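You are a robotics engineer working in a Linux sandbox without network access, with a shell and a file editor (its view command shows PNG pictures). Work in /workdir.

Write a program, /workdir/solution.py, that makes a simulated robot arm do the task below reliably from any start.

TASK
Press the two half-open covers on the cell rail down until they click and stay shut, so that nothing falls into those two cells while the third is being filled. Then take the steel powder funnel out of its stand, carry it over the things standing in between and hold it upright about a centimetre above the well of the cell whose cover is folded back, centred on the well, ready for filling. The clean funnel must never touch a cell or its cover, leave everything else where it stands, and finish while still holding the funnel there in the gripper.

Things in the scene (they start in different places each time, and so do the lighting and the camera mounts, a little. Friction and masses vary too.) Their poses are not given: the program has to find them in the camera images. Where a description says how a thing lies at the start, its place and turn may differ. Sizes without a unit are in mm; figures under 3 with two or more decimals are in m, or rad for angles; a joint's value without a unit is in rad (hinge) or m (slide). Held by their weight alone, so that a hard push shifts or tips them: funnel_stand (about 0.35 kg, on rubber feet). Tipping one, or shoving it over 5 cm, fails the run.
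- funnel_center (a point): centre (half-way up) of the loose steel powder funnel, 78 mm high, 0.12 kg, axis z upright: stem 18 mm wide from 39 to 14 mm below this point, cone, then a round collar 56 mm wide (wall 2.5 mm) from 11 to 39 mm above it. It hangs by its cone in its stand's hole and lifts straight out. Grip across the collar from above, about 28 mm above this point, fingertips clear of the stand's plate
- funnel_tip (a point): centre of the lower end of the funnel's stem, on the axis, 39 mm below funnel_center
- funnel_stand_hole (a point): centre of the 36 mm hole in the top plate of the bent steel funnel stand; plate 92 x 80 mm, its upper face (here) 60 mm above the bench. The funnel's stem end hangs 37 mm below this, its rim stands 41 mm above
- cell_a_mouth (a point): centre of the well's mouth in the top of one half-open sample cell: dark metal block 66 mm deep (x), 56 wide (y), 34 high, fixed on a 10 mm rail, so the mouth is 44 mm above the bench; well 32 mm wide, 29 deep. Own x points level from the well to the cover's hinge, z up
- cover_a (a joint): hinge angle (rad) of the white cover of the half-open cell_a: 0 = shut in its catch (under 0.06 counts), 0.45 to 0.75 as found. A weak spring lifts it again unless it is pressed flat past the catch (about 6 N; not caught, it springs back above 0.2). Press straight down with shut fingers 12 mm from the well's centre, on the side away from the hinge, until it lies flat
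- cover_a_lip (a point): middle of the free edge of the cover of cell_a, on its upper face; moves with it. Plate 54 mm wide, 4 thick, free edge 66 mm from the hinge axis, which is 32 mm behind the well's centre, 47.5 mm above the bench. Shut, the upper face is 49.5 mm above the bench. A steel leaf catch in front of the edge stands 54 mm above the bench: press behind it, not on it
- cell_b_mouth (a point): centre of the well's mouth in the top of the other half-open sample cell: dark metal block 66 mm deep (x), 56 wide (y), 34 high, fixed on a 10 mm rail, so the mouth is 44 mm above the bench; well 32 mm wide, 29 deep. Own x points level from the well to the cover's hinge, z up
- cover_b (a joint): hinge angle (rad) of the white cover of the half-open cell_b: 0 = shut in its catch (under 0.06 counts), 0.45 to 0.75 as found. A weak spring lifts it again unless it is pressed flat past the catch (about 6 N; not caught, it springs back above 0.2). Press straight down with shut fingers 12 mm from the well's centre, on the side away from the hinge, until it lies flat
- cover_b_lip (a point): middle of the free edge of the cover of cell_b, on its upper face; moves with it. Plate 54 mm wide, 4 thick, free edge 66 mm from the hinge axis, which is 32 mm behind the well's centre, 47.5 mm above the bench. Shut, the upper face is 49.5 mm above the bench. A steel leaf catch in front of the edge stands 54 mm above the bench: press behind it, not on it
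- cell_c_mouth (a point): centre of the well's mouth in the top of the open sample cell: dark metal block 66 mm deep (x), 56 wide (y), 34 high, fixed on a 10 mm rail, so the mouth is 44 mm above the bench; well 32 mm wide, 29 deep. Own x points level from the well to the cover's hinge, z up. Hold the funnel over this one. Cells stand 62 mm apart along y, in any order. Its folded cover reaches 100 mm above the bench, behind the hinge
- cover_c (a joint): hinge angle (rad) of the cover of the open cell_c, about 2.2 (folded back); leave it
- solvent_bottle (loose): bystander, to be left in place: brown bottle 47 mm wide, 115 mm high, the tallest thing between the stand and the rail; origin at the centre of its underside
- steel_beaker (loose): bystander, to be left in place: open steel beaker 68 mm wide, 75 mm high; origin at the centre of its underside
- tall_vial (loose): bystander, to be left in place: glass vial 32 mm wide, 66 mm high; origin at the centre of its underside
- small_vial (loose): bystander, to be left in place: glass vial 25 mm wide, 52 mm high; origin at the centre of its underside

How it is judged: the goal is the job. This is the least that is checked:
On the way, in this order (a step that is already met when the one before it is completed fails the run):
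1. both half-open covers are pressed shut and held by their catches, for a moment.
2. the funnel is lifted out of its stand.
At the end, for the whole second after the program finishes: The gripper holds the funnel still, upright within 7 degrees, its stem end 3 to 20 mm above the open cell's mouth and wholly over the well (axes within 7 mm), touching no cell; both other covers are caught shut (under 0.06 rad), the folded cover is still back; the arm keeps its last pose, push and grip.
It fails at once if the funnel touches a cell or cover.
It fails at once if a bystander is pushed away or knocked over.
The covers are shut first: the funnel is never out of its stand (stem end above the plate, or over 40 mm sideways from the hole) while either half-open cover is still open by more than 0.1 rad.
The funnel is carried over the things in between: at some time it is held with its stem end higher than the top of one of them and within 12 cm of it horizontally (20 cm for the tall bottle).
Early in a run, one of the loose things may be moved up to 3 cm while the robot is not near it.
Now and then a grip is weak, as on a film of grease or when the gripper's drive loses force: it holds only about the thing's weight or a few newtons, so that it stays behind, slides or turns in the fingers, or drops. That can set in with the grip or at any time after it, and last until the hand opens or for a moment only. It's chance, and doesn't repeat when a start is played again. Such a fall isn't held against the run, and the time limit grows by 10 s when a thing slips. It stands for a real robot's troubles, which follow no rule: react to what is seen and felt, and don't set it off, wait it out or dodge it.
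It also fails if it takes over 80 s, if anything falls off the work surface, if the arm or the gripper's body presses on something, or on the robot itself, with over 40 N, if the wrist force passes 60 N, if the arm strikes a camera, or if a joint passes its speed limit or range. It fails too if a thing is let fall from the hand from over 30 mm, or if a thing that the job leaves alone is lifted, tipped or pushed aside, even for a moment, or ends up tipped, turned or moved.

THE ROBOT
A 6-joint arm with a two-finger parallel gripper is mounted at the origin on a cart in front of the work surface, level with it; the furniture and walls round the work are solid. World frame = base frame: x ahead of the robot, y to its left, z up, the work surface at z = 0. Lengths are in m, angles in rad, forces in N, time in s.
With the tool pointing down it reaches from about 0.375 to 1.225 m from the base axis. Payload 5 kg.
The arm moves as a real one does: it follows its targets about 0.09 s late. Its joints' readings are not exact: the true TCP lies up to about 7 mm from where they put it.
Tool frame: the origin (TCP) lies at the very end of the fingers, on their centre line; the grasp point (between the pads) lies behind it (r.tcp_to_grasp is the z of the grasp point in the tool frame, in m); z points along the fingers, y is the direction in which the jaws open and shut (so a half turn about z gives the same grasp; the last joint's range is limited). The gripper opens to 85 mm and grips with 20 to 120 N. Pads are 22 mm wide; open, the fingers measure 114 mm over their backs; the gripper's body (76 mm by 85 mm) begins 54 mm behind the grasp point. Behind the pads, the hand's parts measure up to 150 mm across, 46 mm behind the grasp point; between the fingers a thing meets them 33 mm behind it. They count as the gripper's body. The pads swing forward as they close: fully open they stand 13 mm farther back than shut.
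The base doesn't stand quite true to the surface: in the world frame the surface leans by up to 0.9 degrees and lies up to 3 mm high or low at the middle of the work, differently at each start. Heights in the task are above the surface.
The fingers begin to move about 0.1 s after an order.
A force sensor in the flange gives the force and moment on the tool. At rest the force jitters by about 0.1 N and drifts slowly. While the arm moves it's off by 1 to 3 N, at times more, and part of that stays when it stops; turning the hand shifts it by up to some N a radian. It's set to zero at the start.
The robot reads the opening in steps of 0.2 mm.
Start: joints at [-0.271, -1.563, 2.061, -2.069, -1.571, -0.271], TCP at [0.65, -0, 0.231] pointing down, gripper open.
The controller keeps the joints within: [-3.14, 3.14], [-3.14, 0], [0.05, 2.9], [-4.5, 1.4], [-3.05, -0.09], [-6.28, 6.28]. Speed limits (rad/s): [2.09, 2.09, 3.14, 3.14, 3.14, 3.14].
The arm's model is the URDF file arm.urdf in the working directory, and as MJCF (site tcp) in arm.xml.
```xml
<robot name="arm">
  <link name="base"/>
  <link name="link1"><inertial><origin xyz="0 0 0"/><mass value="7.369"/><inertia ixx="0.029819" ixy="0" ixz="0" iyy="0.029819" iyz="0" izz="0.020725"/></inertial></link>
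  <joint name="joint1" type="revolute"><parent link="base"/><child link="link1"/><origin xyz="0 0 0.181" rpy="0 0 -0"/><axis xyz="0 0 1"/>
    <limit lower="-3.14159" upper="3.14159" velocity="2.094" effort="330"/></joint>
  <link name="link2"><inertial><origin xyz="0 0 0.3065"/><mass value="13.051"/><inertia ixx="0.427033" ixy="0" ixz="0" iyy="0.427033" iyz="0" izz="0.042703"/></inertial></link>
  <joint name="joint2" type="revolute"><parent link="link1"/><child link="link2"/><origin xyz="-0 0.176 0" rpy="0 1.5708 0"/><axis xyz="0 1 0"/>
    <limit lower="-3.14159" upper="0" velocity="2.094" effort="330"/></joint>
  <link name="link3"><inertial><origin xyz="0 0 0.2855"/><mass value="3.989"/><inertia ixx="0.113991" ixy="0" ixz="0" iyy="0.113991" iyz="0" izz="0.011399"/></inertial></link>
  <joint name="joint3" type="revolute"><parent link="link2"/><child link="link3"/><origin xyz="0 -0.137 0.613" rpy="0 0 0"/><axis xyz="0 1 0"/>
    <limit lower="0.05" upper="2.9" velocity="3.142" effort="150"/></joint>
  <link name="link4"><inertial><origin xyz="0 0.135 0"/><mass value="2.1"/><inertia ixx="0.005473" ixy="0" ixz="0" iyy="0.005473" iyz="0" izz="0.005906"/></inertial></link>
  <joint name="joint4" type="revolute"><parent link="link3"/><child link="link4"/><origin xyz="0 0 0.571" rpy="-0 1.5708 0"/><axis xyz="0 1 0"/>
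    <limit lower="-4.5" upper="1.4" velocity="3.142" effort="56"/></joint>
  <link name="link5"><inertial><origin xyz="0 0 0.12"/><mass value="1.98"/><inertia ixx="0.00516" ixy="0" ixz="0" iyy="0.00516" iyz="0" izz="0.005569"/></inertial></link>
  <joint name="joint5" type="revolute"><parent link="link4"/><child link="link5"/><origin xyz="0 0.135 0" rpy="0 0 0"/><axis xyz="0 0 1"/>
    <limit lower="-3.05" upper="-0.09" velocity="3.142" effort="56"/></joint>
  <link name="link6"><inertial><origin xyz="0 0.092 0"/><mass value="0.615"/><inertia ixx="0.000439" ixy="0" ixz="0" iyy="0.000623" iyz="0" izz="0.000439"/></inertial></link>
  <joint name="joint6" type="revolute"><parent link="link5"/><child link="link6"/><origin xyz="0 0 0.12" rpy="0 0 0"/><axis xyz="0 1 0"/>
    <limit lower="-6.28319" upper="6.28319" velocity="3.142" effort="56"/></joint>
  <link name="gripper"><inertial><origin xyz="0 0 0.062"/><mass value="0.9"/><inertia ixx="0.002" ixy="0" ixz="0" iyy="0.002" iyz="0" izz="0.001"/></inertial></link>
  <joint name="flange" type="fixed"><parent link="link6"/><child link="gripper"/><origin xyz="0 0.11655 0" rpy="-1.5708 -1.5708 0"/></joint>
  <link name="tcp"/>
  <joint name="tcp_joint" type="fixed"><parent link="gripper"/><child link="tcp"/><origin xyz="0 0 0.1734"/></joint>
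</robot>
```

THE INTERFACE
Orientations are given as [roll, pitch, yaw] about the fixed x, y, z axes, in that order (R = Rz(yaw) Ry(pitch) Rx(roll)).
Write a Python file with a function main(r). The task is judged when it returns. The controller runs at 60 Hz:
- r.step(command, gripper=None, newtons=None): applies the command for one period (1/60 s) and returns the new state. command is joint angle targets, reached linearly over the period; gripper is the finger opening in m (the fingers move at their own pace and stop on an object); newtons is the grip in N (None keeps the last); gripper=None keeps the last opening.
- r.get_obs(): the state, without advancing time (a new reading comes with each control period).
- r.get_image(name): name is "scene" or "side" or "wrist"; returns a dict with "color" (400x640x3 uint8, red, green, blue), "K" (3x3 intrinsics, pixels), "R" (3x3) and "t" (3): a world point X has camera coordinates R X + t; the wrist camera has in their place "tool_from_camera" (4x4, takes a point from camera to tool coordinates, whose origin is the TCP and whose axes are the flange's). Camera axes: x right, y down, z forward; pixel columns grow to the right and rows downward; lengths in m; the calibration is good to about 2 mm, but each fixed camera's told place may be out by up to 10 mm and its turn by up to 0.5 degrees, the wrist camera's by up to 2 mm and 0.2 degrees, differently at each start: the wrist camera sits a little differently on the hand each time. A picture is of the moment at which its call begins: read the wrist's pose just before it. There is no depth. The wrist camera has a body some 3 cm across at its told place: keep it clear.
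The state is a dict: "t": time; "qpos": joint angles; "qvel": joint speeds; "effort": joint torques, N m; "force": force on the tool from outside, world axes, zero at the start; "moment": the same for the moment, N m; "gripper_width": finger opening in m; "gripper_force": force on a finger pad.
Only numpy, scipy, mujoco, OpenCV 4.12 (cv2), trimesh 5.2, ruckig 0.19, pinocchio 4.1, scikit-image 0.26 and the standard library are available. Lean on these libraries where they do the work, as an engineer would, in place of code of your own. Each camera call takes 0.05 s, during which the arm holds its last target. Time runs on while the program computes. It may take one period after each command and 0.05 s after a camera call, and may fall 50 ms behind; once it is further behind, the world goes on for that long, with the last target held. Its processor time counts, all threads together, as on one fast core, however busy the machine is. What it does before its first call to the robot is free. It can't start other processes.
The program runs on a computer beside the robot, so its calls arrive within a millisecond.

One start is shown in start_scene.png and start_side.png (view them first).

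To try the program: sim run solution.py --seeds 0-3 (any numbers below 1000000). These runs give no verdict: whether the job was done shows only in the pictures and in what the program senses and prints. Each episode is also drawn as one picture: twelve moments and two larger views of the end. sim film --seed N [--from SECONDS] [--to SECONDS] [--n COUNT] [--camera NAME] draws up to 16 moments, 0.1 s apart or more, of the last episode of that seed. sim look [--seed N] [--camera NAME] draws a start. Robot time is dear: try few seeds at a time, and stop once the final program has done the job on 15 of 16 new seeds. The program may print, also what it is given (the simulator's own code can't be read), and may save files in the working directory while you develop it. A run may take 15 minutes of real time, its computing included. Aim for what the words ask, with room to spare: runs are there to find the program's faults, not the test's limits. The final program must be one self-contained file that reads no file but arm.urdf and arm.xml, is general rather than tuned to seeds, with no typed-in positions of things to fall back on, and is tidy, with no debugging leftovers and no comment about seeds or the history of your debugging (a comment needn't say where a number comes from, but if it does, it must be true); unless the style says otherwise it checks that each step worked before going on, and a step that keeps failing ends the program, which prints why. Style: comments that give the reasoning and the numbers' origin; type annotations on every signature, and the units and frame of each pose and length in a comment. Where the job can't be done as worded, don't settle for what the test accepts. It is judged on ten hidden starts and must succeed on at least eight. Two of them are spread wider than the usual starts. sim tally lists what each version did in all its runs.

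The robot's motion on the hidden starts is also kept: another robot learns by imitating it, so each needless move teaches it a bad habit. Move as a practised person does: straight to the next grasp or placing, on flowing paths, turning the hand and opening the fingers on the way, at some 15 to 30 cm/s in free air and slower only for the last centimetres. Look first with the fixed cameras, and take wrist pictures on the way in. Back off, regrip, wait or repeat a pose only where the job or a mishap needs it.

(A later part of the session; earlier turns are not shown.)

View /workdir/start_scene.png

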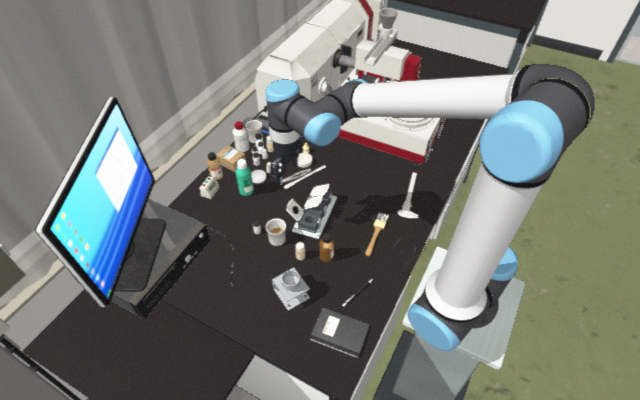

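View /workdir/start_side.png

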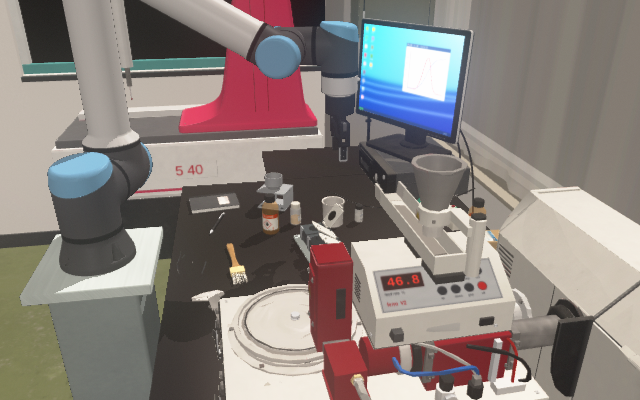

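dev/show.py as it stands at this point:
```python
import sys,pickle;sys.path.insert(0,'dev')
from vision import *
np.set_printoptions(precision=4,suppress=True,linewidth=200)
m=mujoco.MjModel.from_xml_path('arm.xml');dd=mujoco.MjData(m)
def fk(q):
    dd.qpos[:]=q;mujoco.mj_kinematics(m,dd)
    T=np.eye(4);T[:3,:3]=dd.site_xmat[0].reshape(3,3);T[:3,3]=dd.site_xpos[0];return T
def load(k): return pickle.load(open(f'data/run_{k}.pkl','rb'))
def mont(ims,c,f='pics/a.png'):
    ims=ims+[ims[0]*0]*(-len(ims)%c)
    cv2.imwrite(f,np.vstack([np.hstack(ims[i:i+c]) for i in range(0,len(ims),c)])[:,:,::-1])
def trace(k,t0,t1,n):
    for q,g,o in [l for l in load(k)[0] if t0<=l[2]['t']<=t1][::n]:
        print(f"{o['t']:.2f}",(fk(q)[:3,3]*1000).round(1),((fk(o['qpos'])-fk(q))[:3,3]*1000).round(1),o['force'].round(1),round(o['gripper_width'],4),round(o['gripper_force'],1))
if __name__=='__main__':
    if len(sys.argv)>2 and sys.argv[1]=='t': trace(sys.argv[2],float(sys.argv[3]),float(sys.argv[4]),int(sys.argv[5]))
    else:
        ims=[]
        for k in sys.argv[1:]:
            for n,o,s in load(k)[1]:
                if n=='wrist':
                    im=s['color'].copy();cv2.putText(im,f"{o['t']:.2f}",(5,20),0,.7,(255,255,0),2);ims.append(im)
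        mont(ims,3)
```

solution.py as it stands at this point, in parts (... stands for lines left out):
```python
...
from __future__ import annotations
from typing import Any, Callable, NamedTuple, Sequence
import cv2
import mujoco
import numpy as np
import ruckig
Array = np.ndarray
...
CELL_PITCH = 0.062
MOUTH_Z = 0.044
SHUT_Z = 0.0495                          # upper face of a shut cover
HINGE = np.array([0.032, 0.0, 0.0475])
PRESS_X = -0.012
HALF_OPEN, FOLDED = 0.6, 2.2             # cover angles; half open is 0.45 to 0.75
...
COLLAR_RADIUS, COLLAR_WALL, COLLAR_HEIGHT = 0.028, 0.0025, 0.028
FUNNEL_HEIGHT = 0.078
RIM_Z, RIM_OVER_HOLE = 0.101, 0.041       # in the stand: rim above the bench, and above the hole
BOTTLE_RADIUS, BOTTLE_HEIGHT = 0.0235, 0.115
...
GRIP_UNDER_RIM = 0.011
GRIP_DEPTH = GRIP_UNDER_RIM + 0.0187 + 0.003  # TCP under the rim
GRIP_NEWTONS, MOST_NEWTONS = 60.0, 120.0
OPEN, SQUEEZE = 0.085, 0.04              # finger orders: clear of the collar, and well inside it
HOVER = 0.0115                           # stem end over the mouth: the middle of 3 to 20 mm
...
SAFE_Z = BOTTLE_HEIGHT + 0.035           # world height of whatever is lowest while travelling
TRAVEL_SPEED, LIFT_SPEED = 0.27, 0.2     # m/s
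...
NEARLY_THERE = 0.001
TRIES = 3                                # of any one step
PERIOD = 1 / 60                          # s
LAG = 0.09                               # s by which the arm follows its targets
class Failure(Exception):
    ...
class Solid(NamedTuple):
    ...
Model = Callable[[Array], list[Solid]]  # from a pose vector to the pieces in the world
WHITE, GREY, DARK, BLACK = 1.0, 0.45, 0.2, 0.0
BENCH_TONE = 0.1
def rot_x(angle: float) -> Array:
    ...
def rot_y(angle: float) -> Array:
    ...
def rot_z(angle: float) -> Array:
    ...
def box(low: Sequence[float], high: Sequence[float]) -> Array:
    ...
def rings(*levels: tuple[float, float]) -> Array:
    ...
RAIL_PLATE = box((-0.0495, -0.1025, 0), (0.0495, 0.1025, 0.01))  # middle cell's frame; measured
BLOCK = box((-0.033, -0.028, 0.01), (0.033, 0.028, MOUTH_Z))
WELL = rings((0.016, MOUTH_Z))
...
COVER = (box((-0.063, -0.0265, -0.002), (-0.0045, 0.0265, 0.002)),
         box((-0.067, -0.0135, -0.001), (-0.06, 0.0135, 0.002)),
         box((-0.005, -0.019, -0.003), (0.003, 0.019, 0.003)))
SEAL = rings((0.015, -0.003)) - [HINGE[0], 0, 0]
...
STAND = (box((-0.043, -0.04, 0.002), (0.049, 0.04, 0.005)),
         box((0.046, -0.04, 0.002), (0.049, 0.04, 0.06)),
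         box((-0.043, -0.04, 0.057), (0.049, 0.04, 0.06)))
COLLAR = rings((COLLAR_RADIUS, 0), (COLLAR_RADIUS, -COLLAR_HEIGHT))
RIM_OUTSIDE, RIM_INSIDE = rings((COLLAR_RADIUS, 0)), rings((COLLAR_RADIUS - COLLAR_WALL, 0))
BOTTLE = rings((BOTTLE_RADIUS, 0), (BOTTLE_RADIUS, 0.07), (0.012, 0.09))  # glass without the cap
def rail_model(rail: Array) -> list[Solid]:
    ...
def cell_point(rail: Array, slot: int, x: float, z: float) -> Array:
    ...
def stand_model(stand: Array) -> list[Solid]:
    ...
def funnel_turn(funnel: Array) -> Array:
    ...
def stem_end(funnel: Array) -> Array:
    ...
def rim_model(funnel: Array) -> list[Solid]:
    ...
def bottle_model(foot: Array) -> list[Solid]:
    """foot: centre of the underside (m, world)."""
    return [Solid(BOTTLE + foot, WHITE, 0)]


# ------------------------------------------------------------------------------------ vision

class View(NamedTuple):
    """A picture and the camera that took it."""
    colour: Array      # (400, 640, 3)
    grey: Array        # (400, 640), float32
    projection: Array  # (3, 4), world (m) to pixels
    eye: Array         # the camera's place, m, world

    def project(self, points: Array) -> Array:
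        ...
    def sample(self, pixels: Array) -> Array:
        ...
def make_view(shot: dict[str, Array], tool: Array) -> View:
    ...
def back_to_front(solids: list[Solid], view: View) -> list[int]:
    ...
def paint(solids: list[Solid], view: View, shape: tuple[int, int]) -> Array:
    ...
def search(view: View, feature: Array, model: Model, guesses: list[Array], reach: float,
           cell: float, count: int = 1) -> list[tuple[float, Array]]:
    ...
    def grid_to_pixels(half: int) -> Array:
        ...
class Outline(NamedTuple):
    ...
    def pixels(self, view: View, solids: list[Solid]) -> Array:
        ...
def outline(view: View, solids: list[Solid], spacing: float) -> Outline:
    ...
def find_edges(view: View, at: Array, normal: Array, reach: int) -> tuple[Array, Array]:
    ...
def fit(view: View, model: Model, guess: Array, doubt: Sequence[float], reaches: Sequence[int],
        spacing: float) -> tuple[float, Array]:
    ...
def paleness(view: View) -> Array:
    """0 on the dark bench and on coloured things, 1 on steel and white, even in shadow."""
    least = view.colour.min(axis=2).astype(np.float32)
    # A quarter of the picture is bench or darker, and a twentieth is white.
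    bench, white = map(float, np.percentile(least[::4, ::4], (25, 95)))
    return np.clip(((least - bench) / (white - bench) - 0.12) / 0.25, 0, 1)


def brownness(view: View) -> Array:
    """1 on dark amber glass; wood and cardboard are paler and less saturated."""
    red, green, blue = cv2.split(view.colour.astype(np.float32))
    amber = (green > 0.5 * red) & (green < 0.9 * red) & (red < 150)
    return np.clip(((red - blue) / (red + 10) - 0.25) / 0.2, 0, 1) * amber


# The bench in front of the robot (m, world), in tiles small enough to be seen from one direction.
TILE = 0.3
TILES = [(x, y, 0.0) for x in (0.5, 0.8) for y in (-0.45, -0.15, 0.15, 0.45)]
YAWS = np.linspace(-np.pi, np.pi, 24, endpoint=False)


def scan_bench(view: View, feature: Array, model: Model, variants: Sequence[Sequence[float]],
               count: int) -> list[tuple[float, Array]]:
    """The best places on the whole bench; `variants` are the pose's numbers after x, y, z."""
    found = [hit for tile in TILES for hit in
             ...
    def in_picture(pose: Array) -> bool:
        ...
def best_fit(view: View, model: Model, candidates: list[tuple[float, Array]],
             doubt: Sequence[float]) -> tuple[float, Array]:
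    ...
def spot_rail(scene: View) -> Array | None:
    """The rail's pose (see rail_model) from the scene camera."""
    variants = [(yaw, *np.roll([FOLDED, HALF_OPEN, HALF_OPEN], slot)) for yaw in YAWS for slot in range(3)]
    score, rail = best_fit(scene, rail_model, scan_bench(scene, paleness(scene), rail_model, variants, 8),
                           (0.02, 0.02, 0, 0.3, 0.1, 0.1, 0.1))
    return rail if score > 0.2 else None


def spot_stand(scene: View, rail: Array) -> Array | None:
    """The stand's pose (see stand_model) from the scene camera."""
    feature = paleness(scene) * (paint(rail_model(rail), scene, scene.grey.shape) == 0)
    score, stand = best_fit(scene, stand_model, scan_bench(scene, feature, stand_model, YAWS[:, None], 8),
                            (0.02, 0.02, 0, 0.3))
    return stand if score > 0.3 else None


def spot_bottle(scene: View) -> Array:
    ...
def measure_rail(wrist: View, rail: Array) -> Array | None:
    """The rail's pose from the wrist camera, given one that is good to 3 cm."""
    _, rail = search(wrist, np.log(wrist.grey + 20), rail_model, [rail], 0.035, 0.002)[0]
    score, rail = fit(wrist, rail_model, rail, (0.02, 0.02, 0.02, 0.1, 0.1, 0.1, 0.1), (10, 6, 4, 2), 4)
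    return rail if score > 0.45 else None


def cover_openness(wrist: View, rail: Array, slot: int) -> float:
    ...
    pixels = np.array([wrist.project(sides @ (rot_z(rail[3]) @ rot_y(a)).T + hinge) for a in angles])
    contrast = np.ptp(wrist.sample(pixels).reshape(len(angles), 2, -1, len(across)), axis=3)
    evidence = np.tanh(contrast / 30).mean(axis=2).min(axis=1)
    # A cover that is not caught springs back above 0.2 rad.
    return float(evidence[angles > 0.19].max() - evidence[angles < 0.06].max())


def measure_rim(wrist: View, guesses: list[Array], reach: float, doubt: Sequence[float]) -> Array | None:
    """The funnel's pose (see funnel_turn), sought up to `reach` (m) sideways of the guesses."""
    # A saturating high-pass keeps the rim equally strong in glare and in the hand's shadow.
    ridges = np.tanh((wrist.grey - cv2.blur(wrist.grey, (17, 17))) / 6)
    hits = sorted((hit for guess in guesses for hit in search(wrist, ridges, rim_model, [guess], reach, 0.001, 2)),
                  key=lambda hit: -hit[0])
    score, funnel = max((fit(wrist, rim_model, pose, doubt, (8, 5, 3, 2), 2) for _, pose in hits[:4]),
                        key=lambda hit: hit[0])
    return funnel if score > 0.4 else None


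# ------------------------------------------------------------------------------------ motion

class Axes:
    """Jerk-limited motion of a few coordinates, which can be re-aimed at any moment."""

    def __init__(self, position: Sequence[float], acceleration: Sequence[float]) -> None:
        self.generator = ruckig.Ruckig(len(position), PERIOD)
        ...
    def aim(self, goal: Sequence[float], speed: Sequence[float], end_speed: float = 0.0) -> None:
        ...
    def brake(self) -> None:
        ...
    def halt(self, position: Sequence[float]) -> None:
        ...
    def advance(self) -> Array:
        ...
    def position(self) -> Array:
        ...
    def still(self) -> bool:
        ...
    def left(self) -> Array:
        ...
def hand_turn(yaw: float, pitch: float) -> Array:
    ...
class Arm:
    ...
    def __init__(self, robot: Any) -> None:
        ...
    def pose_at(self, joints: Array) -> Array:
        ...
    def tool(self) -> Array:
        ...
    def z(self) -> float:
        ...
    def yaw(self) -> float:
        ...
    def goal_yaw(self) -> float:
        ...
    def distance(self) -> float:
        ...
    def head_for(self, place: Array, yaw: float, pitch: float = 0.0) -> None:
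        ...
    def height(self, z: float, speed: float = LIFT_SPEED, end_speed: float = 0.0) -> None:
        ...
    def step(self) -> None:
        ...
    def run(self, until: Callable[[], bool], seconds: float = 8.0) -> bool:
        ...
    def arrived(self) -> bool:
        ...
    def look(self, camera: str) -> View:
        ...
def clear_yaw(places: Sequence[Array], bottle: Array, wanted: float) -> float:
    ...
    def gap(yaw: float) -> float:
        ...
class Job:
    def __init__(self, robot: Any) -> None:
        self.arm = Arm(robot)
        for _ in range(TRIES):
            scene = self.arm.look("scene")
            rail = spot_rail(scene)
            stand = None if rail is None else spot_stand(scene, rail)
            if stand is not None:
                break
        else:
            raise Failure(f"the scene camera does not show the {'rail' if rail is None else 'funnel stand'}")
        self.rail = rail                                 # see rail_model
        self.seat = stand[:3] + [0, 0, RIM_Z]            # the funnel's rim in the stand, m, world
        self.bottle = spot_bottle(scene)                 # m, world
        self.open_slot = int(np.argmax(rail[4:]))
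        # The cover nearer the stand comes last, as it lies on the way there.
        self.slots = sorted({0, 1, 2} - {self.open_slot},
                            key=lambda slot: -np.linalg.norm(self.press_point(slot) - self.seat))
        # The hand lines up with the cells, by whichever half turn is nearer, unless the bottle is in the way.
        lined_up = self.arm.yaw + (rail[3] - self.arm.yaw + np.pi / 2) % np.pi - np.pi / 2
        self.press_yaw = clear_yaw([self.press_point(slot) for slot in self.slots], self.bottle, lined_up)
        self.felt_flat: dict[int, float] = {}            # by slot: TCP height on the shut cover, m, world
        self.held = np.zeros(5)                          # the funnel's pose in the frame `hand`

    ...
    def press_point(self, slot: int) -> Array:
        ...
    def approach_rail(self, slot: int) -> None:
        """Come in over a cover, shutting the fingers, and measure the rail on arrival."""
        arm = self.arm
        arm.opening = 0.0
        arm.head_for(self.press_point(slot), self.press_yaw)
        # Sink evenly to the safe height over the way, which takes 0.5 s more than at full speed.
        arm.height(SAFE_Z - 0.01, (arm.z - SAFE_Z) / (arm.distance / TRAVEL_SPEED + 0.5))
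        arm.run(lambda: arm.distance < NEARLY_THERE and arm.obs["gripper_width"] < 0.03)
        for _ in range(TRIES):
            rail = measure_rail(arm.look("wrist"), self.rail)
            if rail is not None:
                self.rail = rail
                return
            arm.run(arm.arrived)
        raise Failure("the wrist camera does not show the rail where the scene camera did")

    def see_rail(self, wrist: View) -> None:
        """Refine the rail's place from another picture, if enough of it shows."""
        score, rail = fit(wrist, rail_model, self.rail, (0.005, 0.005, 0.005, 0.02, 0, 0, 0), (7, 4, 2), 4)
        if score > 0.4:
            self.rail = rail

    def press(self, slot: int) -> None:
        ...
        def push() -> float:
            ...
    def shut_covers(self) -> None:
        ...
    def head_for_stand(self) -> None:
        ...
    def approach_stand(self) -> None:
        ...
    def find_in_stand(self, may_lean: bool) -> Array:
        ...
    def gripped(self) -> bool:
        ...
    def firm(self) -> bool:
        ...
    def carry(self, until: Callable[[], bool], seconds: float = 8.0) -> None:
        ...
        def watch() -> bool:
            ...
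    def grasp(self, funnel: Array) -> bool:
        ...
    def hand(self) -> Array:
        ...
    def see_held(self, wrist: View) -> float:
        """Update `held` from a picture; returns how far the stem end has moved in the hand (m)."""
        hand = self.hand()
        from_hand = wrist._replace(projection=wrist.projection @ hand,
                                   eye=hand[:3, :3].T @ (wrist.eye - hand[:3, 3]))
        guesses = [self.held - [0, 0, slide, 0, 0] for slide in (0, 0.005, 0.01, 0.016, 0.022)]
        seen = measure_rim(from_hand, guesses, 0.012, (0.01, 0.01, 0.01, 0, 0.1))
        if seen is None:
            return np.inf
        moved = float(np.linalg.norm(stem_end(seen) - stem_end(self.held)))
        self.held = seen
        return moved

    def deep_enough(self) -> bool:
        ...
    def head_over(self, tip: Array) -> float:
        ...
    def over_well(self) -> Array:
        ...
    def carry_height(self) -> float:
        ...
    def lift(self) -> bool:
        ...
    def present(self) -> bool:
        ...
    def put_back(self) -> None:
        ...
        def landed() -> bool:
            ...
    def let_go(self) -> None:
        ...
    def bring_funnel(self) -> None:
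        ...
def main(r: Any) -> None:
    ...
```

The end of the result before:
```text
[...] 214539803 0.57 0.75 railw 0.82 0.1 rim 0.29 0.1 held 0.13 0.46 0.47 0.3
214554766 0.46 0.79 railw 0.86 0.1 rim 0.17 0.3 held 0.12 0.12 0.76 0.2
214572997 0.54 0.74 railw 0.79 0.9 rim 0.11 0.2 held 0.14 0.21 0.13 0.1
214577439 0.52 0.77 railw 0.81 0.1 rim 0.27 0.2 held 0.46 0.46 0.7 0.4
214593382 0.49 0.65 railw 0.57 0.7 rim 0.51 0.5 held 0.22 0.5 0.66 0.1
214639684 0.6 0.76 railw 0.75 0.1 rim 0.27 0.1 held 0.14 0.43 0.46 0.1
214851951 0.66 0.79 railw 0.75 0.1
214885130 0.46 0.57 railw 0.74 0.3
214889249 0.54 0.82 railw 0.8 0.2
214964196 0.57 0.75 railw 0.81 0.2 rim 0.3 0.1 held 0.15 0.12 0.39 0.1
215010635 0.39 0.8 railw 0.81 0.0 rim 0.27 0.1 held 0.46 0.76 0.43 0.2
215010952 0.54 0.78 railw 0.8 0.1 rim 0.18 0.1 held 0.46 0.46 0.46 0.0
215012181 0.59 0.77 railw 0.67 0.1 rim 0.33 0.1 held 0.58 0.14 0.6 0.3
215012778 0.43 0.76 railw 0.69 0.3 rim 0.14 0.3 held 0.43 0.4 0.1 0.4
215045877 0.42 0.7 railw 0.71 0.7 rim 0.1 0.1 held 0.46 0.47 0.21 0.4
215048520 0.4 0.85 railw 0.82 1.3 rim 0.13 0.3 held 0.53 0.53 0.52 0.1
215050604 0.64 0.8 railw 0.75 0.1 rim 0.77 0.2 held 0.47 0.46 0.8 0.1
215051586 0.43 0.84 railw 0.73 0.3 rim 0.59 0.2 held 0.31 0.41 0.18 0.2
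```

```bash
cd /workdir; cat > dev/t13.py <<'E'
import sys,glob;sys.path.insert(0,'.')
import solution as S, numpy as np,cv2
from show import load,fk,mont
n,o,s=load('215048520')[1][0];v=S.make_view(s,None);f=S.paleness(v)
var=[(yaw,*np.roll([S.FOLDED,.6,.6],k)) for yaw in S.YAWS for k in range(3)]
for a,p in S.scan_bench(v,f,S.rail_model,var,14): print(round(a,2),p,S.fit(v,S.rail_model,p,(.02,.02,0,.3,.1,.1,.1),(4,3,2),1.5)[0])
n,o,s=load('214593382')[1][3]
mont([v.colour,(np.dstack([f]*3)*255).astype(np.uint8),s['color']],3)
E
python dev/t13.py
```

View /workdir/pics/a.png

```text
0.52 [ 0.44    0.19    0.     -2.8798  2.2     0.6     0.6   ] 0.18106995884773663
0.45 [ 0.455   0.12    0.     -3.1416  0.6     0.6     2.2   ] 0.2074688796680498
0.43 [ 0.53  -0.09   0.     1.309  2.2    0.6    0.6  ] 0.2638888888888889
0.39 [ 0.355 -0.555  0.     1.309  0.6    0.6    2.2  ] 0.1853932584269663
0.38 [ 0.47   -0.05    0.      1.0472  0.6     0.6     2.2   ] 0.22279792746113988
0.38 [0.95   0.     0.     0.7854 0.6    0.6    2.2   ] 0.22613065326633167
0.38 [ 0.675  -0.535   0.     -3.1416  2.2     0.6     0.6   ] 0.10884353741496598
0.38 [ 0.66   0.085  0.    -2.618  0.6    0.6    2.2  ] 0.17592592592592593
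0.36 [0.945  0.01   0.     1.0472 0.6    0.6    2.2   ] 0.1276595744680851
0.35 [ 0.795  -0.33    0.      1.0472  0.6     2.2     0.6   ] 0.29878048780487804
0.35 [ 0.65   -0.535   0.     -2.8798  2.2     0.6     0.6   ] 0.10897435897435898
0.32 [ 0.685  -0.245   0.      1.0472  0.6     0.6     2.2   ] 0.20606060606060606
0.27 [0.895  0.325  0.     1.0472 0.6    0.6    2.2   ] 0.1934156378600823
0.17 [ 0.95    0.37    0.     -3.1416  2.2     0.6     0.6   ] 0.2863070539419087
```

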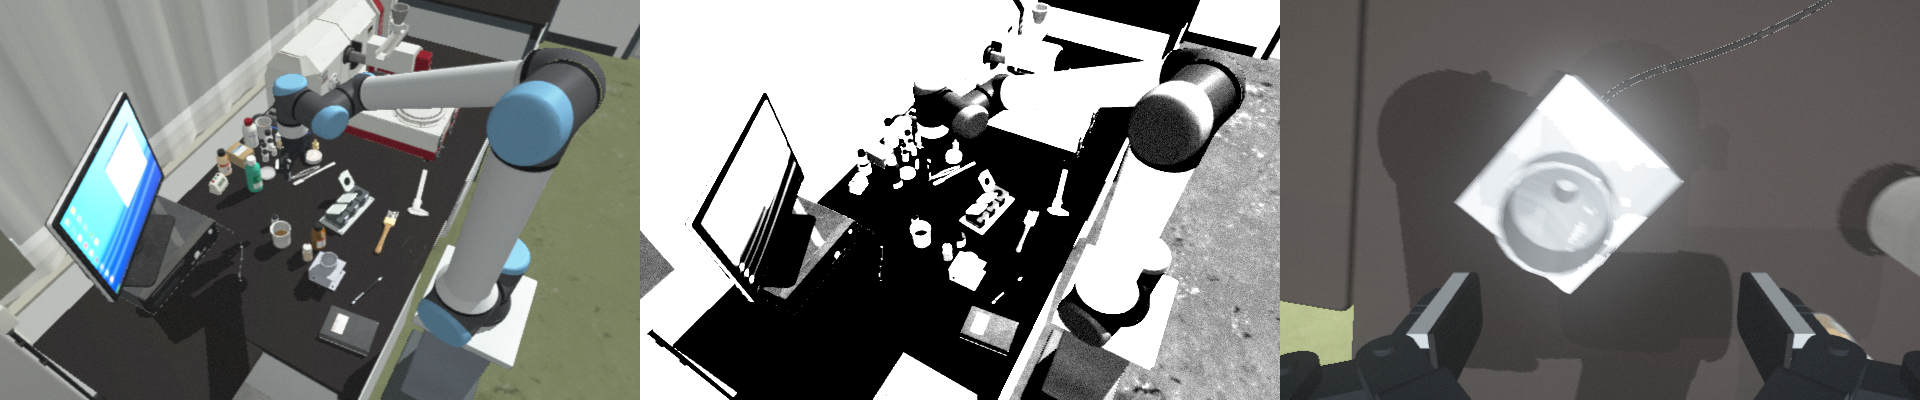

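```bash
cd /workdir; cat > dev/t14.py <<'E'
import sys,glob,pickle;sys.path.insert(0,'.')
import solution as S, numpy as np,cv2
from show import load,fk,mont
D={}
for fn in sorted(glob.glob('data/run_21[45]*')):
    n,o,s=load(fn[9:-4])[1][0];D[round(s['t'][0],6)]=s
hp=lambda g,k,c:np.tanh((g-cv2.blur(g,(k,k)))/c)
F={'pale':S.paleness,'log':lambda v:np.log(v.grey+20),'hp9':lambda v:hp(v.grey,9,15),'hp13':lambda v:hp(v.grey,13,15),'lhp9':lambda v:hp(np.log(v.grey+20),9,.2),'lhp15':lambda v:hp(np.log(v.grey+20),15,.25)}
var=[(yaw,*np.roll([S.FOLDED,.6,.6],k)) for yaw in np.linspace(-np.pi,np.pi,int(sys.argv[1]),endpoint=False) for k in range(3)]
out={k:[] for k in F}
for s in D.values():
    v=S.make_view(s,None);gt=S.spot_rail(v)
    if gt is None: gt=np.array([.5161,-.1359,0,-.1468,2.2,.6,.6])
    ok=lambda p:np.linalg.norm(p[:2]-gt[:2])<.015 and abs(p[3]-gt[3])<.25 and p[4:].argmax()==gt[4:].argmax()
    for k,f in F.items():
        c=S.scan_bench(v,f(v),S.rail_model,var,16);t=max([a for a,p in c if ok(p)],default=0);w=max(a for a,p in c if not ok(p));out[k].append(t/w)
for k,x in out.items(): print(k,np.sort(x).round(2))
E
python dev/t14.py 24 & python dev/t14.py 36 > /tmp/o36; wait; cat /tmp/o36
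```

```text
pale [0.   0.88 0.94 0.96 1.   1.02 1.06 1.07 1.07 1.08 1.11 1.11 1.16 1.25 1.26 1.27 1.28 1.29 1.31 1.33 1.34 1.36 1.43 1.44]
log [1.   1.04 1.05 1.09 1.1  1.11 1.17 1.19 1.22 1.24 1.24 1.25 1.28 1.29 1.33 1.34 1.42 1.43 1.44 1.5  1.5  1.51 1.65 1.67]
hp9 [1.02 1.07 1.18 1.18 1.35 1.4  1.46 1.47 1.47 1.5  1.62 1.63 1.71 1.75 1.75 1.85 1.86 1.89 1.91 1.91 1.92 1.97 2.   2.12]
hp13 [1.02 1.11 1.19 1.23 1.36 1.37 1.41 1.43 1.44 1.46 1.49 1.59 1.64 1.64 1.68 1.7  1.72 1.76 1.77 1.79 1.81 1.83 1.85 2.05]
lhp9 [0.99 1.14 1.24 1.29 1.33 1.38 1.42 1.49 1.49 1.54 1.65 1.65 1.68 1.71 1.74 1.85 1.9  1.92 1.95 2.02 2.03 2.12 2.15 2.15]
lhp15 [0.99 1.11 1.24 1.24 1.35 1.38 1.39 1.4  1.43 1.45 1.45 1.56 1.63 1.66 1.69 1.7  1.7  1.7  1.71 1.73 1.81 1.87 1.92 2.02]
pale [1.   1.01 1.04 1.06 1.09 1.11 1.11 1.12 1.13 1.14 1.16 1.23 1.24 1.26 1.28 1.3  1.31 1.33 1.34 1.39 1.4  1.44 1.5  1.53]
log [1.06 1.15 1.19 1.23 1.25 1.3  1.3  1.31 1.33 1.34 1.35 1.35 1.36 1.39 1.39 1.4  1.42 1.43 1.46 1.5  1.53 1.54 1.67 1.67]
hp9 [1.36 1.37 1.4  1.48 1.53 1.55 1.57 1.63 1.64 1.69 1.7  1.71 1.75 1.76 1.77 1.79 1.82 1.85 1.86 1.9  1.91 1.92 1.97 2.12]
hp13 [1.32 1.37 1.42 1.42 1.44 1.48 1.51 1.58 1.6  1.63 1.64 1.65 1.65 1.66 1.68 1.71 1.72 1.72 1.75 1.75 1.76 1.81 1.82 2.03]
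lhp9 [1.29 1.38 1.44 1.52 1.59 1.6  1.64 1.65 1.65 1.67 1.67 1.7  1.71 1.74 1.74 1.77 1.79 1.83 1.85 1.91 1.95 2.   2.03 2.15]
lhp15 [1.38 1.39 1.4  1.41 1.43 1.45 1.53 1.55 1.56 1.59 1.6  1.63 1.64 1.66 1.67 1.68 1.7  1.71 1.73 1.73 1.74 1.75 1.87 2.02]
```

```bash
cd /workdir; python - <<'E'
s=open('solution.py').read()
def rep(a,b):
    global s
    assert s.count(a)==1,(a,s.count(a)); s=s.replace(a,b)
rep("np.pi, 24, endpoint","np.pi, 36, endpoint")
rep("YAWS[::3]","YAWS[::6]")
rep('''def brownness(''','''def relief(view: View, window: int, levels: float) -> Array:
    """-1 to 1: darker or paler than the surrounding `window` pixels, saturating at some grey `levels`.

    This shows fine structure equally strongly in glare and in shadow.
    """
    return np.tanh((view.grey - cv2.blur(view.grey, (window, window))) / levels)


def brownness(''')
rep('''    score, rail = best_fit(scene, rail_model, scan_bench(scene, paleness(scene), rail_model, variants, 8),
                           (0.02, 0.02, 0, 0.3, 0.1, 0.1, 0.1))
''','''    candidates = scan_bench(scene, relief(scene, 11, 15), rail_model, variants, 6)
    score, rail = best_fit(scene, rail_model, candidates, (0.02, 0.02, 0, 0.3, 0.1, 0.1, 0.1))
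''')
rep("return rail if score > 0.2 ","return rail if score > 0.35 ")
rep('''    score, stand = best_fit(scene, stand_model, scan_bench(scene, feature, stand_model, YAWS[:, None], 8),
                            (0.02, 0.02, 0, 0.3))
''','''    candidates = scan_bench(scene, feature, stand_model, YAWS[:, None], 6)
    score, stand = best_fit(scene, stand_model, candidates, (0.02, 0.02, 0, 0.3))
''')
a=s.index("def measure_rim(");b=s.index("# ------------------------------------------------------------------------------------ motion")
s=s[:a]+'''def measure_rim(wrist: View, guesses: list[Array], reach: float,
                doubt: Sequence[float]) -> tuple[float, Array]:
    """Score (see fit) and pose (see funnel_turn) of a funnel up to `reach` (m) sideways of the guesses."""
    feature = relief(wrist, 17, 6)
    hits = [hit for guess in guesses for hit in search(wrist, feature, rim_model, [guess], reach, 0.001, 2)]
    hits.sort(key=lambda hit: -hit[0])
    return max((fit(wrist, rim_model, pose, doubt, (8, 5, 3, 2), 2) for _, pose in hits[:4]),
               key=lambda hit: hit[0])


'''+s[b:]
rep('''        for _ in range(TRIES):
            # The stand may have been moved 30 mm, and the scene camera may be 20 mm out.
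            funnel = measure_rim(self.arm.look("wrist"), guesses, 0.05, (0.01, 0.01, 0.01, 0.1, 0.1))
            if funnel is not None:
''','''        # A picture taken on the move must be clear to count; one taken at rest need only be fair.
        for enough in (CLEAR, FAIR, FAIR):
            # The stand may have been moved 30 mm, and the scene camera may be 20 mm out.
            score, funnel = measure_rim(self.arm.look("wrist"), guesses, 0.05, (0.01, 0.01, 0.01, 0.1, 0.1))
            if score > enough:
''')
rep('''        seen = measure_rim(from_hand, guesses, 0.012, (0.01, 0.01, 0.01, 0, 0.1))
        if seen is None:''','''        score, seen = measure_rim(from_hand, guesses, 0.012, (0.01, 0.01, 0.01, 0, 0.1))
        if score < FAIR:''')
rep("return rail if score > 0.45 else None","return rail if score > FAIR else None")
rep("if score > 0.4:","if score > FAIR:")
rep('''class View(NamedTuple):''','''CLEAR, FAIR = 0.6, 0.4  # shares of an outline found on edges; a true fit usually has 0.7 to 0.9


class View(NamedTuple):''')
open('solution.py','w').write(s)
E
cat > dev/t15.py <<'E'
import sys,glob,time;sys.path.insert(0,'.')
import solution as S, numpy as np,cv2
from show import load,fk,mont
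D={}
for fn in sorted(glob.glob('data/run_21[4-9]*')):
    sh=[x for x in load(fn[9:-4])[1] if x[0]!='side'];D[round(sh[0][2]['t'][0],6)]=sh
ob=S.best_fit
def b(view,model,c,doubt):
    f=[(a*e,p) for a,q in c for e,p in [S.fit(view,model,q,doubt,(4,3,2),1.5)]];f.sort(key=lambda x:-x[0])
    print(f"{f[0][0]:.2f}/{max([a for a,p in f if np.linalg.norm(p[:2]-f[0][1][:2])>.03],default=0):.2f}",end='  ');return f[0]
S.best_fit=b
for sh in D.values():
    V=[S.make_view(s,fk(o['qpos'])) for n,o,s in sh];t=time.process_time()
    r=S.spot_rail(V[0]);st=S.spot_stand(V[0],r);bb=S.scan_bench(V[0],S.brownness(V[0]),S.bottle_model,[()],8)
    print(f"{bb[0][0]:.2f}/{max(a for a,p in bb if np.linalg.norm(p-bb[0][1])>.08):.2f}",round(time.process_time()-t,2),end=' ')
    if len(V)>=7 and sh[3][1]['gripper_width']>.07:
        t=time.process_time();c=st[:3]+[0,0,.101]
        print('rim',round(S.measure_rim(V[3],[np.array([*(c+[0,0,z]),0,0]) for z in (-.012,-.006,0,.006,.012)],.05,(.01,.01,.01,.1,.1))[0],2),round(time.process_time()-t,3),end=' ')
        om=S.measure_rim;S.measure_rim=lambda *a:(lambda x:(print(round(x[0],2),end=' '),x)[1])(om(*a))
        j=S.Job.__new__(S.Job)
        for v,x in zip(V[-3:],sh[-3:]):
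            j.held=np.array([0,0,.0327,0,0]);j.hand=lambda:fk(x[1]['qpos'])@np.diag([1.,-1,-1,1]);j.see_held(v)
        S.measure_rim=om
    print()
E
python dev/t15.py; sed -n 1,60p solution.py; sed -n '/^class Job/,$p' solution.py
```

```text
0.82/0.28  0.83/0.17  0.54/0.04 0.5 
1.04/0.31  0.62/0.17  0.44/0.03 0.6 
0.99/0.42  0.83/0.17  0.49/0.10 0.49 rim 0.88 0.028 0.89 0.85 0.81 
1.13/0.47  0.77/0.18  0.51/0.15 0.64 rim 0.81 0.035 0.74 0.73 0.74 
1.10/0.48  0.68/0.17  0.47/0.04 0.78 rim 0.75 0.042 0.79 0.76 0.77 
1.20/0.40  0.76/0.19  0.48/0.10 0.81 rim 0.81 0.05 0.85 0.8 0.85 
0.93/0.44  0.87/0.23  0.42/0.06 0.91 
0.87/0.34  0.59/0.25  0.49/0.10 0.88 
1.12/0.34  0.79/0.22  0.47/0.09 0.76 
0.82/0.22  0.82/0.16  0.42/0.10 0.84 rim 0.8 0.047 0.76 0.77 0.75 
0.85/0.22  0.76/0.22  0.45/0.16 0.74 rim 0.85 0.026 0.8 0.75 0.78 
1.12/0.41  0.82/0.22  0.48/0.15 0.46 rim 0.73 0.026 0.78 0.72 0.77 
0.91/0.21  0.74/0.16  0.39/0.15 0.59 rim 0.9 0.027 0.86 0.79 0.79 
1.00/0.27  0.75/0.15  0.51/0.10 0.48 rim 0.81 0.027 0.8 0.75 0.75 
1.02/0.38  0.65/0.33  0.50/0.05 0.47 rim 0.53 0.027 0.69 0.69 0.7 
1.03/0.34  0.77/0.23  0.51/0.11 0.5 rim 0.79 0.027 0.76 0.75 0.75 
0.85/0.32  0.77/0.22  0.52/0.17 0.47 rim 0.81 0.028 0.8 0.77 0.78 
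1.06/0.38  0.81/0.21  0.53/0.22 0.48 rim 0.82 0.027 0.87 0.86 0.85 
1.15/0.38  0.77/0.14  0.50/0.11 0.5 rim 0.74 0.027 0.76 0.72 0.72 
0.97/0.36  0.77/0.16  0.50/0.13 0.49 rim 0.77 0.027 0.77 0.77 0.72 
0.97/0.26  0.70/0.20  0.45/0.03 0.5 rim 0.78 0.031 0.85 0.81 0.74 
1.14/0.43  0.85/0.16  0.44/0.10 0.48 rim 0.92 0.027 0.83 0.83 0.82 
0.91/0.24  0.73/0.14  0.42/0.15 0.51 rim 0.77 0.026 0.81 0.81 0.81 
0.97/0.42  0.85/0.17  0.50/0.11 0.5 rim 0.82 0.028 0.73 0.77 0.69 
"""Shut the two half-open cell covers, then hold the powder funnel over the open cell's well.

The scene camera finds things to a centimetre or two, which is enough to start towards them.
Everything fine is measured by the wrist camera as the hand arrives, so the error of the joint
readings is the same in the measurement and in the move and drops out. All measuring is done by
fitting outlines of the things' known shapes to the pictures.

Lengths are in m, angles in rad, forces in N. "World" is the base frame as the joint readings
give it. Sizes are from the task's description unless marked "measured" (in wrist pictures or
with the force sensor).
"""
from __future__ import annotations

from typing import Any, Callable, NamedTuple, Sequence

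import cv2
import mujoco
import numpy as np
import ruckig

Array = np.ndarray
cv2.setNumThreads(1)  # all threads' time counts, so more of them gain nothing

# Cell frame: origin on the bench under the well, x towards the hinge, z up.
CELL_PITCH = 0.062
MOUTH_Z = 0.044
SHUT_Z = 0.0495                          # upper face of a shut cover
HINGE = np.array([0.032, 0.0, 0.0475])
PRESS_X = -0.012
HALF_OPEN, FOLDED = 0.6, 2.2             # cover angles; half open is 0.45 to 0.75
# Funnel frame: origin at the centre of the rim, z along the axis, away from the stem.
COLLAR_RADIUS, COLLAR_WALL, COLLAR_HEIGHT = 0.028, 0.0025, 0.028
FUNNEL_HEIGHT = 0.078
RIM_Z, RIM_OVER_HOLE = 0.101, 0.041       # in the stand: rim above the bench, and above the hole
BOTTLE_RADIUS, BOTTLE_HEIGHT = 0.0235, 0.115

# The grasp point goes 11 mm under the rim. It is 18.7 mm behind the TCP with the fingers shut
# and about 3 mm more at the collar's width, because the pads swing back as they open.
GRIP_UNDER_RIM = 0.011
GRIP_DEPTH = GRIP_UNDER_RIM + 0.0187 + 0.003  # TCP under the rim
GRIP_NEWTONS, MOST_NEWTONS = 60.0, 120.0
OPEN, SQUEEZE = 0.085, 0.04              # finger orders: clear of the collar, and well inside it
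HOVER = 0.0115                           # stem end over the mouth: the middle of 3 to 20 mm
# 35 mm over the bottle covers the heights' errors, or a funnel that has slid to the fingertips.
SAFE_Z = BOTTLE_HEIGHT + 0.035           # world height of whatever is lowest while travelling
TRAVEL_SPEED, LIFT_SPEED = 0.27, 0.2     # m/s
# Pictures are taken this near the end of a move, where the hand is too slow to blur them.
NEARLY_THERE = 0.001
TRIES = 3                                # of any one step
PERIOD = 1 / 60                          # s
LAG = 0.09                               # s by which the arm follows its targets


class Failure(Exception):
    """A step that cannot be made to work; the message says why."""


# ------------------------------------------------------------------------------------ shapes

class Solid(NamedTuple):
class Job:
    def __init__(self, robot: Any) -> None:
        self.arm = Arm(robot)
        for _ in range(TRIES):
            scene = self.arm.look("scene")
            rail = spot_rail(scene)
            stand = None if rail is None else spot_stand(scene, rail)
            if stand is not None:
                break
        else:
            raise Failure(f"the scene camera does not show the {'rail' if rail is None else 'funnel stand'}")
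        self.rail = rail                                 # see rail_model
        self.seat = stand[:3] + [0, 0, RIM_Z]            # the funnel's rim in the stand, m, world
        self.bottle = spot_bottle(scene)                 # m, world
        self.open_slot = int(np.argmax(rail[4:]))
        # The cover nearer the stand comes last, as it lies on the way there.
        self.slots = sorted({0, 1, 2} - {self.open_slot},
                            key=lambda slot: -np.linalg.norm(self.press_point(slot) - self.seat))
        # The hand lines up with the cells, by whichever half turn is nearer, unless the bottle is in the way.
        lined_up = self.arm.yaw + (rail[3] - self.arm.yaw + np.pi / 2) % np.pi - np.pi / 2
        self.press_yaw = clear_yaw([self.press_point(slot) for slot in self.slots], self.bottle, lined_up)
        self.felt_flat: dict[int, float] = {}            # by slot: TCP height on the shut cover, m, world
        self.held = np.zeros(5)                          # the funnel's pose in the frame `hand`

    # ---- covers

    def press_point(self, slot: int) -> Array:
        """Where the fingertips rest on a shut cover (m, world)."""
        return cell_point(self.rail, slot, PRESS_X, SHUT_Z)

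    def approach_rail(self, slot: int) -> None:
        """Come in over a cover, shutting the fingers, and measure the rail on arrival."""
        arm = self.arm
        arm.opening = 0.0
        arm.head_for(self.press_point(slot), self.press_yaw)
        # Sink evenly to the safe height over the way, which takes 0.5 s more than at full speed.
        arm.height(SAFE_Z - 0.01, (arm.z - SAFE_Z) / (arm.distance / TRAVEL_SPEED + 0.5))
        arm.run(lambda: arm.distance < NEARLY_THERE and arm.obs["gripper_width"] < 0.03)
        for _ in range(TRIES):
            rail = measure_rail(arm.look("wrist"), self.rail)
            if rail is not None:
                self.rail = rail
                return
            arm.run(arm.arrived)
        raise Failure("the wrist camera does not show the rail where the scene camera did")

    def see_rail(self, wrist: View) -> None:
        """Refine the rail's place from another picture, if enough of it shows."""
        score, rail = fit(wrist, rail_model, self.rail, (0.005, 0.005, 0.005, 0.02, 0, 0, 0), (7, 4, 2), 4)
        if score > FAIR:
            self.rail = rail

    def press(self, slot: int) -> None:
        """Press a cover down and start back up, noting the height at which it was felt to lie flat.

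        Measured: the catch meets the cover 6 mm before it is flat and takes up to 25 N to pass,
        so force alone cannot tell the catch from the block. The block is what resists again
        4 mm or more below the first touch.
        """
        arm, creep = self.arm, 0.014  # m/s: the arm is stiff, about 16 N/mm, and stops late
        flat = self.felt_flat.get(slot, self.press_point(slot)[2])
        arm.head_for(self.press_point(slot), self.press_yaw)
        arm.run(lambda: arm.distance < 0.015)
        rest = arm.obs["force"][2]

        def push() -> float:
            return arm.obs["force"][2] - rest

        arm.height(flat + 0.011, 0.12, -creep)
        arm.run(lambda: arm.z < flat + 0.0112 or push() > 10)
        arm.height(flat - 0.006, creep)
        arm.run(lambda: push() > 5 or arm.arrived())
        block = max(arm.tool()[2, 3] - 0.004, flat + 0.0015)  # world height under which it is the block
        # With the overshoot and the friction's share, 30 N stays inside the wrist's 60.
        arm.run(lambda: push() > (5 if arm.tool()[2, 3] < block else 30) or arm.arrived())
        z = arm.tool()[2, 3]
        if push() > 5 and z < max(block, flat + 0.004):
            self.felt_flat[slot] = z
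        arm.vertical.halt([z])
        arm.height(flat + 0.062)  # a half-open cover's lip stands up to 47 mm above a shut one

    def shut_covers(self) -> None:
        arm, slots = self.arm, self.slots
        self.approach_rail(slots[0])
        pending = slots
        for _ in range(TRIES):
            for slot in pending:
                arm.run(lambda: arm.z > self.rail[2] + 0.09)
                self.press(slot)
            # Check at the top of the rise, where the way to the funnel begins.
            arm.height(SAFE_Z)
            arm.run(lambda: arm.z > SAFE_Z - 0.012)
            self.head_for_stand()
            arm.run(lambda: arm.z > SAFE_Z - NEARLY_THERE)
            wrist = arm.look("wrist")
            self.rail[4:][slots] = 0.0
            self.see_rail(wrist)
            pending = [slot for slot in slots
                       if slot not in self.felt_flat or cover_openness(wrist, self.rail, slot) > 0.2]
            if not pending:
                return
        raise Failure("a cover does not stay shut")

    # ---- funnel

    def head_for_stand(self) -> None:
        self.arm.head_for(self.seat, clear_yaw([self.seat], self.bottle, self.arm.yaw))

    def approach_stand(self) -> None:
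        """Come in over the stand, opening the fingers and beginning to sink."""
        arm = self.arm
        arm.opening = OPEN
        arm.run(lambda: arm.distance < 0.015 and arm.obs["gripper_width"] > 0.075)
        arm.height(SAFE_Z - 0.02, 0.05)
        arm.run(lambda: arm.distance < NEARLY_THERE)

    def find_in_stand(self, may_lean: bool) -> Array:
        """The pose of the funnel in the stand (see funnel_turn; world). After a fall it may lean."""
        guesses = [np.array([*(self.seat + [0, 0, dz]), 0, 0]) for dz in np.linspace(-0.012, 0.012, 5)]
        if may_lean:
            guesses += [np.array([*self.seat, lean * np.cos(way), lean * np.sin(way)])
                        for lean in (0.15, 0.3) for way in YAWS[::6]]
        # A picture taken on the move must be clear to count; one taken at rest need only be fair.
        for enough in (CLEAR, FAIR, FAIR):
            # The stand may have been moved 30 mm, and the scene camera may be 20 mm out.
            score, funnel = measure_rim(self.arm.look("wrist"), guesses, 0.05, (0.01, 0.01, 0.01, 0.1, 0.1))
            if score > enough:
                return funnel
            self.arm.run(lambda: self.arm.level.still and self.arm.vertical.still)
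        raise Failure("the funnel is not to be seen in its stand")

    def gripped(self) -> bool:
        """The fingers stand at the collar's width."""
        return abs(self.arm.obs["gripper_width"] - 2 * COLLAR_RADIUS) < 0.005

    def firm(self) -> bool:
        return self.gripped() and self.arm.obs["gripper_force"] > GRIP_NEWTONS / 2

    def carry(self, until: Callable[[], bool], seconds: float = 8.0) -> None:
        """Move on with the funnel, gripping harder if the grip weakens; stops early if it is lost."""
        def watch() -> bool:
            if not self.firm():
                self.arm.newtons = MOST_NEWTONS
            return until() or not self.gripped()

        self.arm.run(watch, seconds)

    def grasp(self, funnel: Array) -> bool:
        """Take the funnel (see funnel_turn; world) by its collar; True if the grip feels firm."""
        arm, axis = self.arm, funnel_turn(funnel)[:, 2]
        self.seat = funnel[:3] + RIM_OVER_HOLE * ([0, 0, 1] - axis)
        tcp = funnel[:3] + GRIP_UNDER_RIM * ([0, 0, 1] - axis) - [0, 0, GRIP_DEPTH]
        arm.head_for(tcp, clear_yaw([tcp], self.bottle, arm.goal_yaw))
        # The open fingers have 14 mm to either side; the rest of the way is done above the rim.
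        arm.run(lambda: arm.distance < 0.015)
        arm.height(tcp[2], 0.15)
        # The fingers need 0.3 s to reach the collar, by when the hand has come to rest.
        arm.run(lambda: arm.distance < 0.001 and abs(arm.vertical.left[0]) < 0.003)
        arm.opening, arm.newtons = SQUEEZE, GRIP_NEWTONS
        # The pads centre the collar and right it along the jaws' axis; a lean about that axis stays.
        lean = np.arcsin(axis @ rot_z(arm.yaw)[:, 0])
        self.held = np.array([GRIP_UNDER_RIM * np.sin(lean), 0, GRIP_DEPTH, 0, lean])
        return arm.run(self.firm, 0.7)

    def hand(self) -> Array:
        """(4, 4), world: the frame of `held`, which is the tool's turned over so that z is up."""
        return self.arm.tool() @ np.diag([1.0, -1.0, -1.0, 1.0])

    def see_held(self, wrist: View) -> float:
        """Update `held` from a picture; returns how far the stem end has moved in the hand (m)."""
        hand = self.hand()
        from_hand = wrist._replace(projection=wrist.projection @ hand,
                                   eye=hand[:3, :3].T @ (wrist.eye - hand[:3, 3]))
        guesses = [self.held - [0, 0, slide, 0, 0] for slide in (0, 0.005, 0.01, 0.016, 0.022)]
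        score, seen = measure_rim(from_hand, guesses, 0.012, (0.01, 0.01, 0.01, 0, 0.1))
        if score < FAIR:
            return np.inf
        moved = float(np.linalg.norm(stem_end(seen) - stem_end(self.held)))
        self.held = seen
        return moved

    def deep_enough(self) -> bool:
        """The pads still cover more than half of the collar's height."""
        return self.gripped() and self.held[2] > GRIP_DEPTH - 0.012

    def head_over(self, tip: Array) -> float:
        """Aim the stem end over a point (m, world); returns the TCP height that puts it there."""
        # A lean under 2.3 degrees is hardly more than the error in seeing it, and is left.
        yaw, pitch = self.arm.goal_yaw, -self.held[4] if abs(self.held[4]) > 0.04 else 0.0
        tcp = tip - rot_z(yaw) @ rot_y(pitch) @ stem_end(self.held)
        self.arm.head_for(tcp, yaw, pitch)
        return tcp[2]

    def over_well(self) -> Array:
        """Where the stem end is to be (m, world)."""
        return cell_point(self.rail, self.open_slot, 0, MOUTH_Z + HOVER)

    def carry_height(self) -> float:
        """World height of the TCP (m) with the stem end at the safe height."""
        return SAFE_Z - stem_end(self.held)[2]

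    def lift(self) -> bool:
        """Lift straight out and start for the well; False if the grip is not to be trusted."""
        arm, top = self.arm, self.carry_height()
        self.head_over(self.seat)
        for _ in range(TRIES):
            arm.height(top)
            self.carry(lambda: arm.z > top - 0.012 or not self.firm())
            if self.firm():
                break
            # The grip gave way: stop over the stand, where a fall does least harm, and look.
            arm.vertical.brake()
            self.carry(lambda: arm.vertical.still)
            if not (self.gripped() and self.see_held(arm.look("wrist")) < np.inf
                    and self.firm() and self.deep_enough()):
                return False
        else:
            return False
        self.head_over(self.over_well())
        self.carry(lambda: arm.z > top - NEARLY_THERE)
        # If it has slid without the force having dropped, the pads are slick and will stay so.
        before = self.held[2]
        return self.see_held(arm.look("wrist")) < np.inf and self.firm() and self.held[2] > before - 0.004

    def present(self) -> bool:
        """Carry the funnel to the well and lower it; True once it is seen to rest in place there."""
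        arm = self.arm
        self.carry(lambda: arm.distance < 0.015)
        arm.height(self.carry_height() - 0.02, 0.05)
        self.carry(lambda: arm.distance < NEARLY_THERE)
        for _ in range(1 + TRIES):
            # With funnel and rail measured in one picture, the camera's mounting error drops out.
            wrist = arm.look("wrist")
            self.see_rail(wrist)
            moved = self.see_held(wrist)
            if moved == np.inf or not self.deep_enough():
                return False
            hand = self.hand()
            miss = hand[:3, :3] @ stem_end(self.held) + hand[:3, 3] - self.over_well()
            upright = (hand[:3, :3] @ funnel_turn(self.held))[2, 2] > np.cos(np.radians(3.5))
            if moved < 0.0015 and np.linalg.norm(miss) < 0.003 and upright:  # half of what is allowed
                return True
            arm.height(self.head_over(self.over_well()), 0.15)
            self.carry(arm.arrived)
            self.carry(lambda: False, 2 * LAG)
        return False

    def put_back(self) -> None:
        """Bring a badly held funnel back into the stand's hole."""
        arm = self.arm
        if np.linalg.norm(arm.level.position[:2] - self.seat[:2]) > 0.03:
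            arm.height(self.carry_height())
            self.carry(lambda: arm.z > self.carry_height() - 0.012)
        seated = self.head_over(self.seat - [0, 0, FUNNEL_HEIGHT])
        self.carry(lambda: arm.distance < 0.003)
        rest = arm.obs["force"][2]

        def landed() -> bool:
            return arm.obs["force"][2] - rest > 6

        # It may have slid further since it was seen, so the last 15 mm are felt for.
        if arm.z > seated + 0.025:
            arm.height(seated + 0.015, 0.12, -0.02)
            self.carry(lambda: arm.z < seated + 0.0152 or landed())
        arm.height(seated + 0.001, 0.02)
        self.carry(lambda: arm.arrived() or landed())
        if landed():
            arm.vertical.halt([arm.tool()[2, 3]])

    def let_go(self) -> None:
        arm = self.arm
        arm.opening = OPEN
        arm.level.brake()
        arm.vertical.brake()
        arm.run(lambda: arm.obs["gripper_width"] > 0.08 and arm.level.still and arm.vertical.still, 1.5)

    def bring_funnel(self) -> None:
        self.approach_stand()
        for attempt in range(1 + TRIES):
            if self.grasp(self.find_in_stand(may_lean=attempt > 0)):
                if self.lift() and self.present():
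                    return
                if self.gripped():
                    self.put_back()
            self.let_go()
            if np.linalg.norm(self.arm.level.position[:2] - self.seat[:2]) > 0.05:
                raise Failure("the funnel fell from the fingers away from its stand")
        raise Failure("the funnel keeps slipping")


def main(r: Any) -> None:
    try:
        job = Job(r)
        job.shut_covers()
        job.bring_funnel()
    except Failure as failure:
        print(f"Stopped: {failure}.")
```

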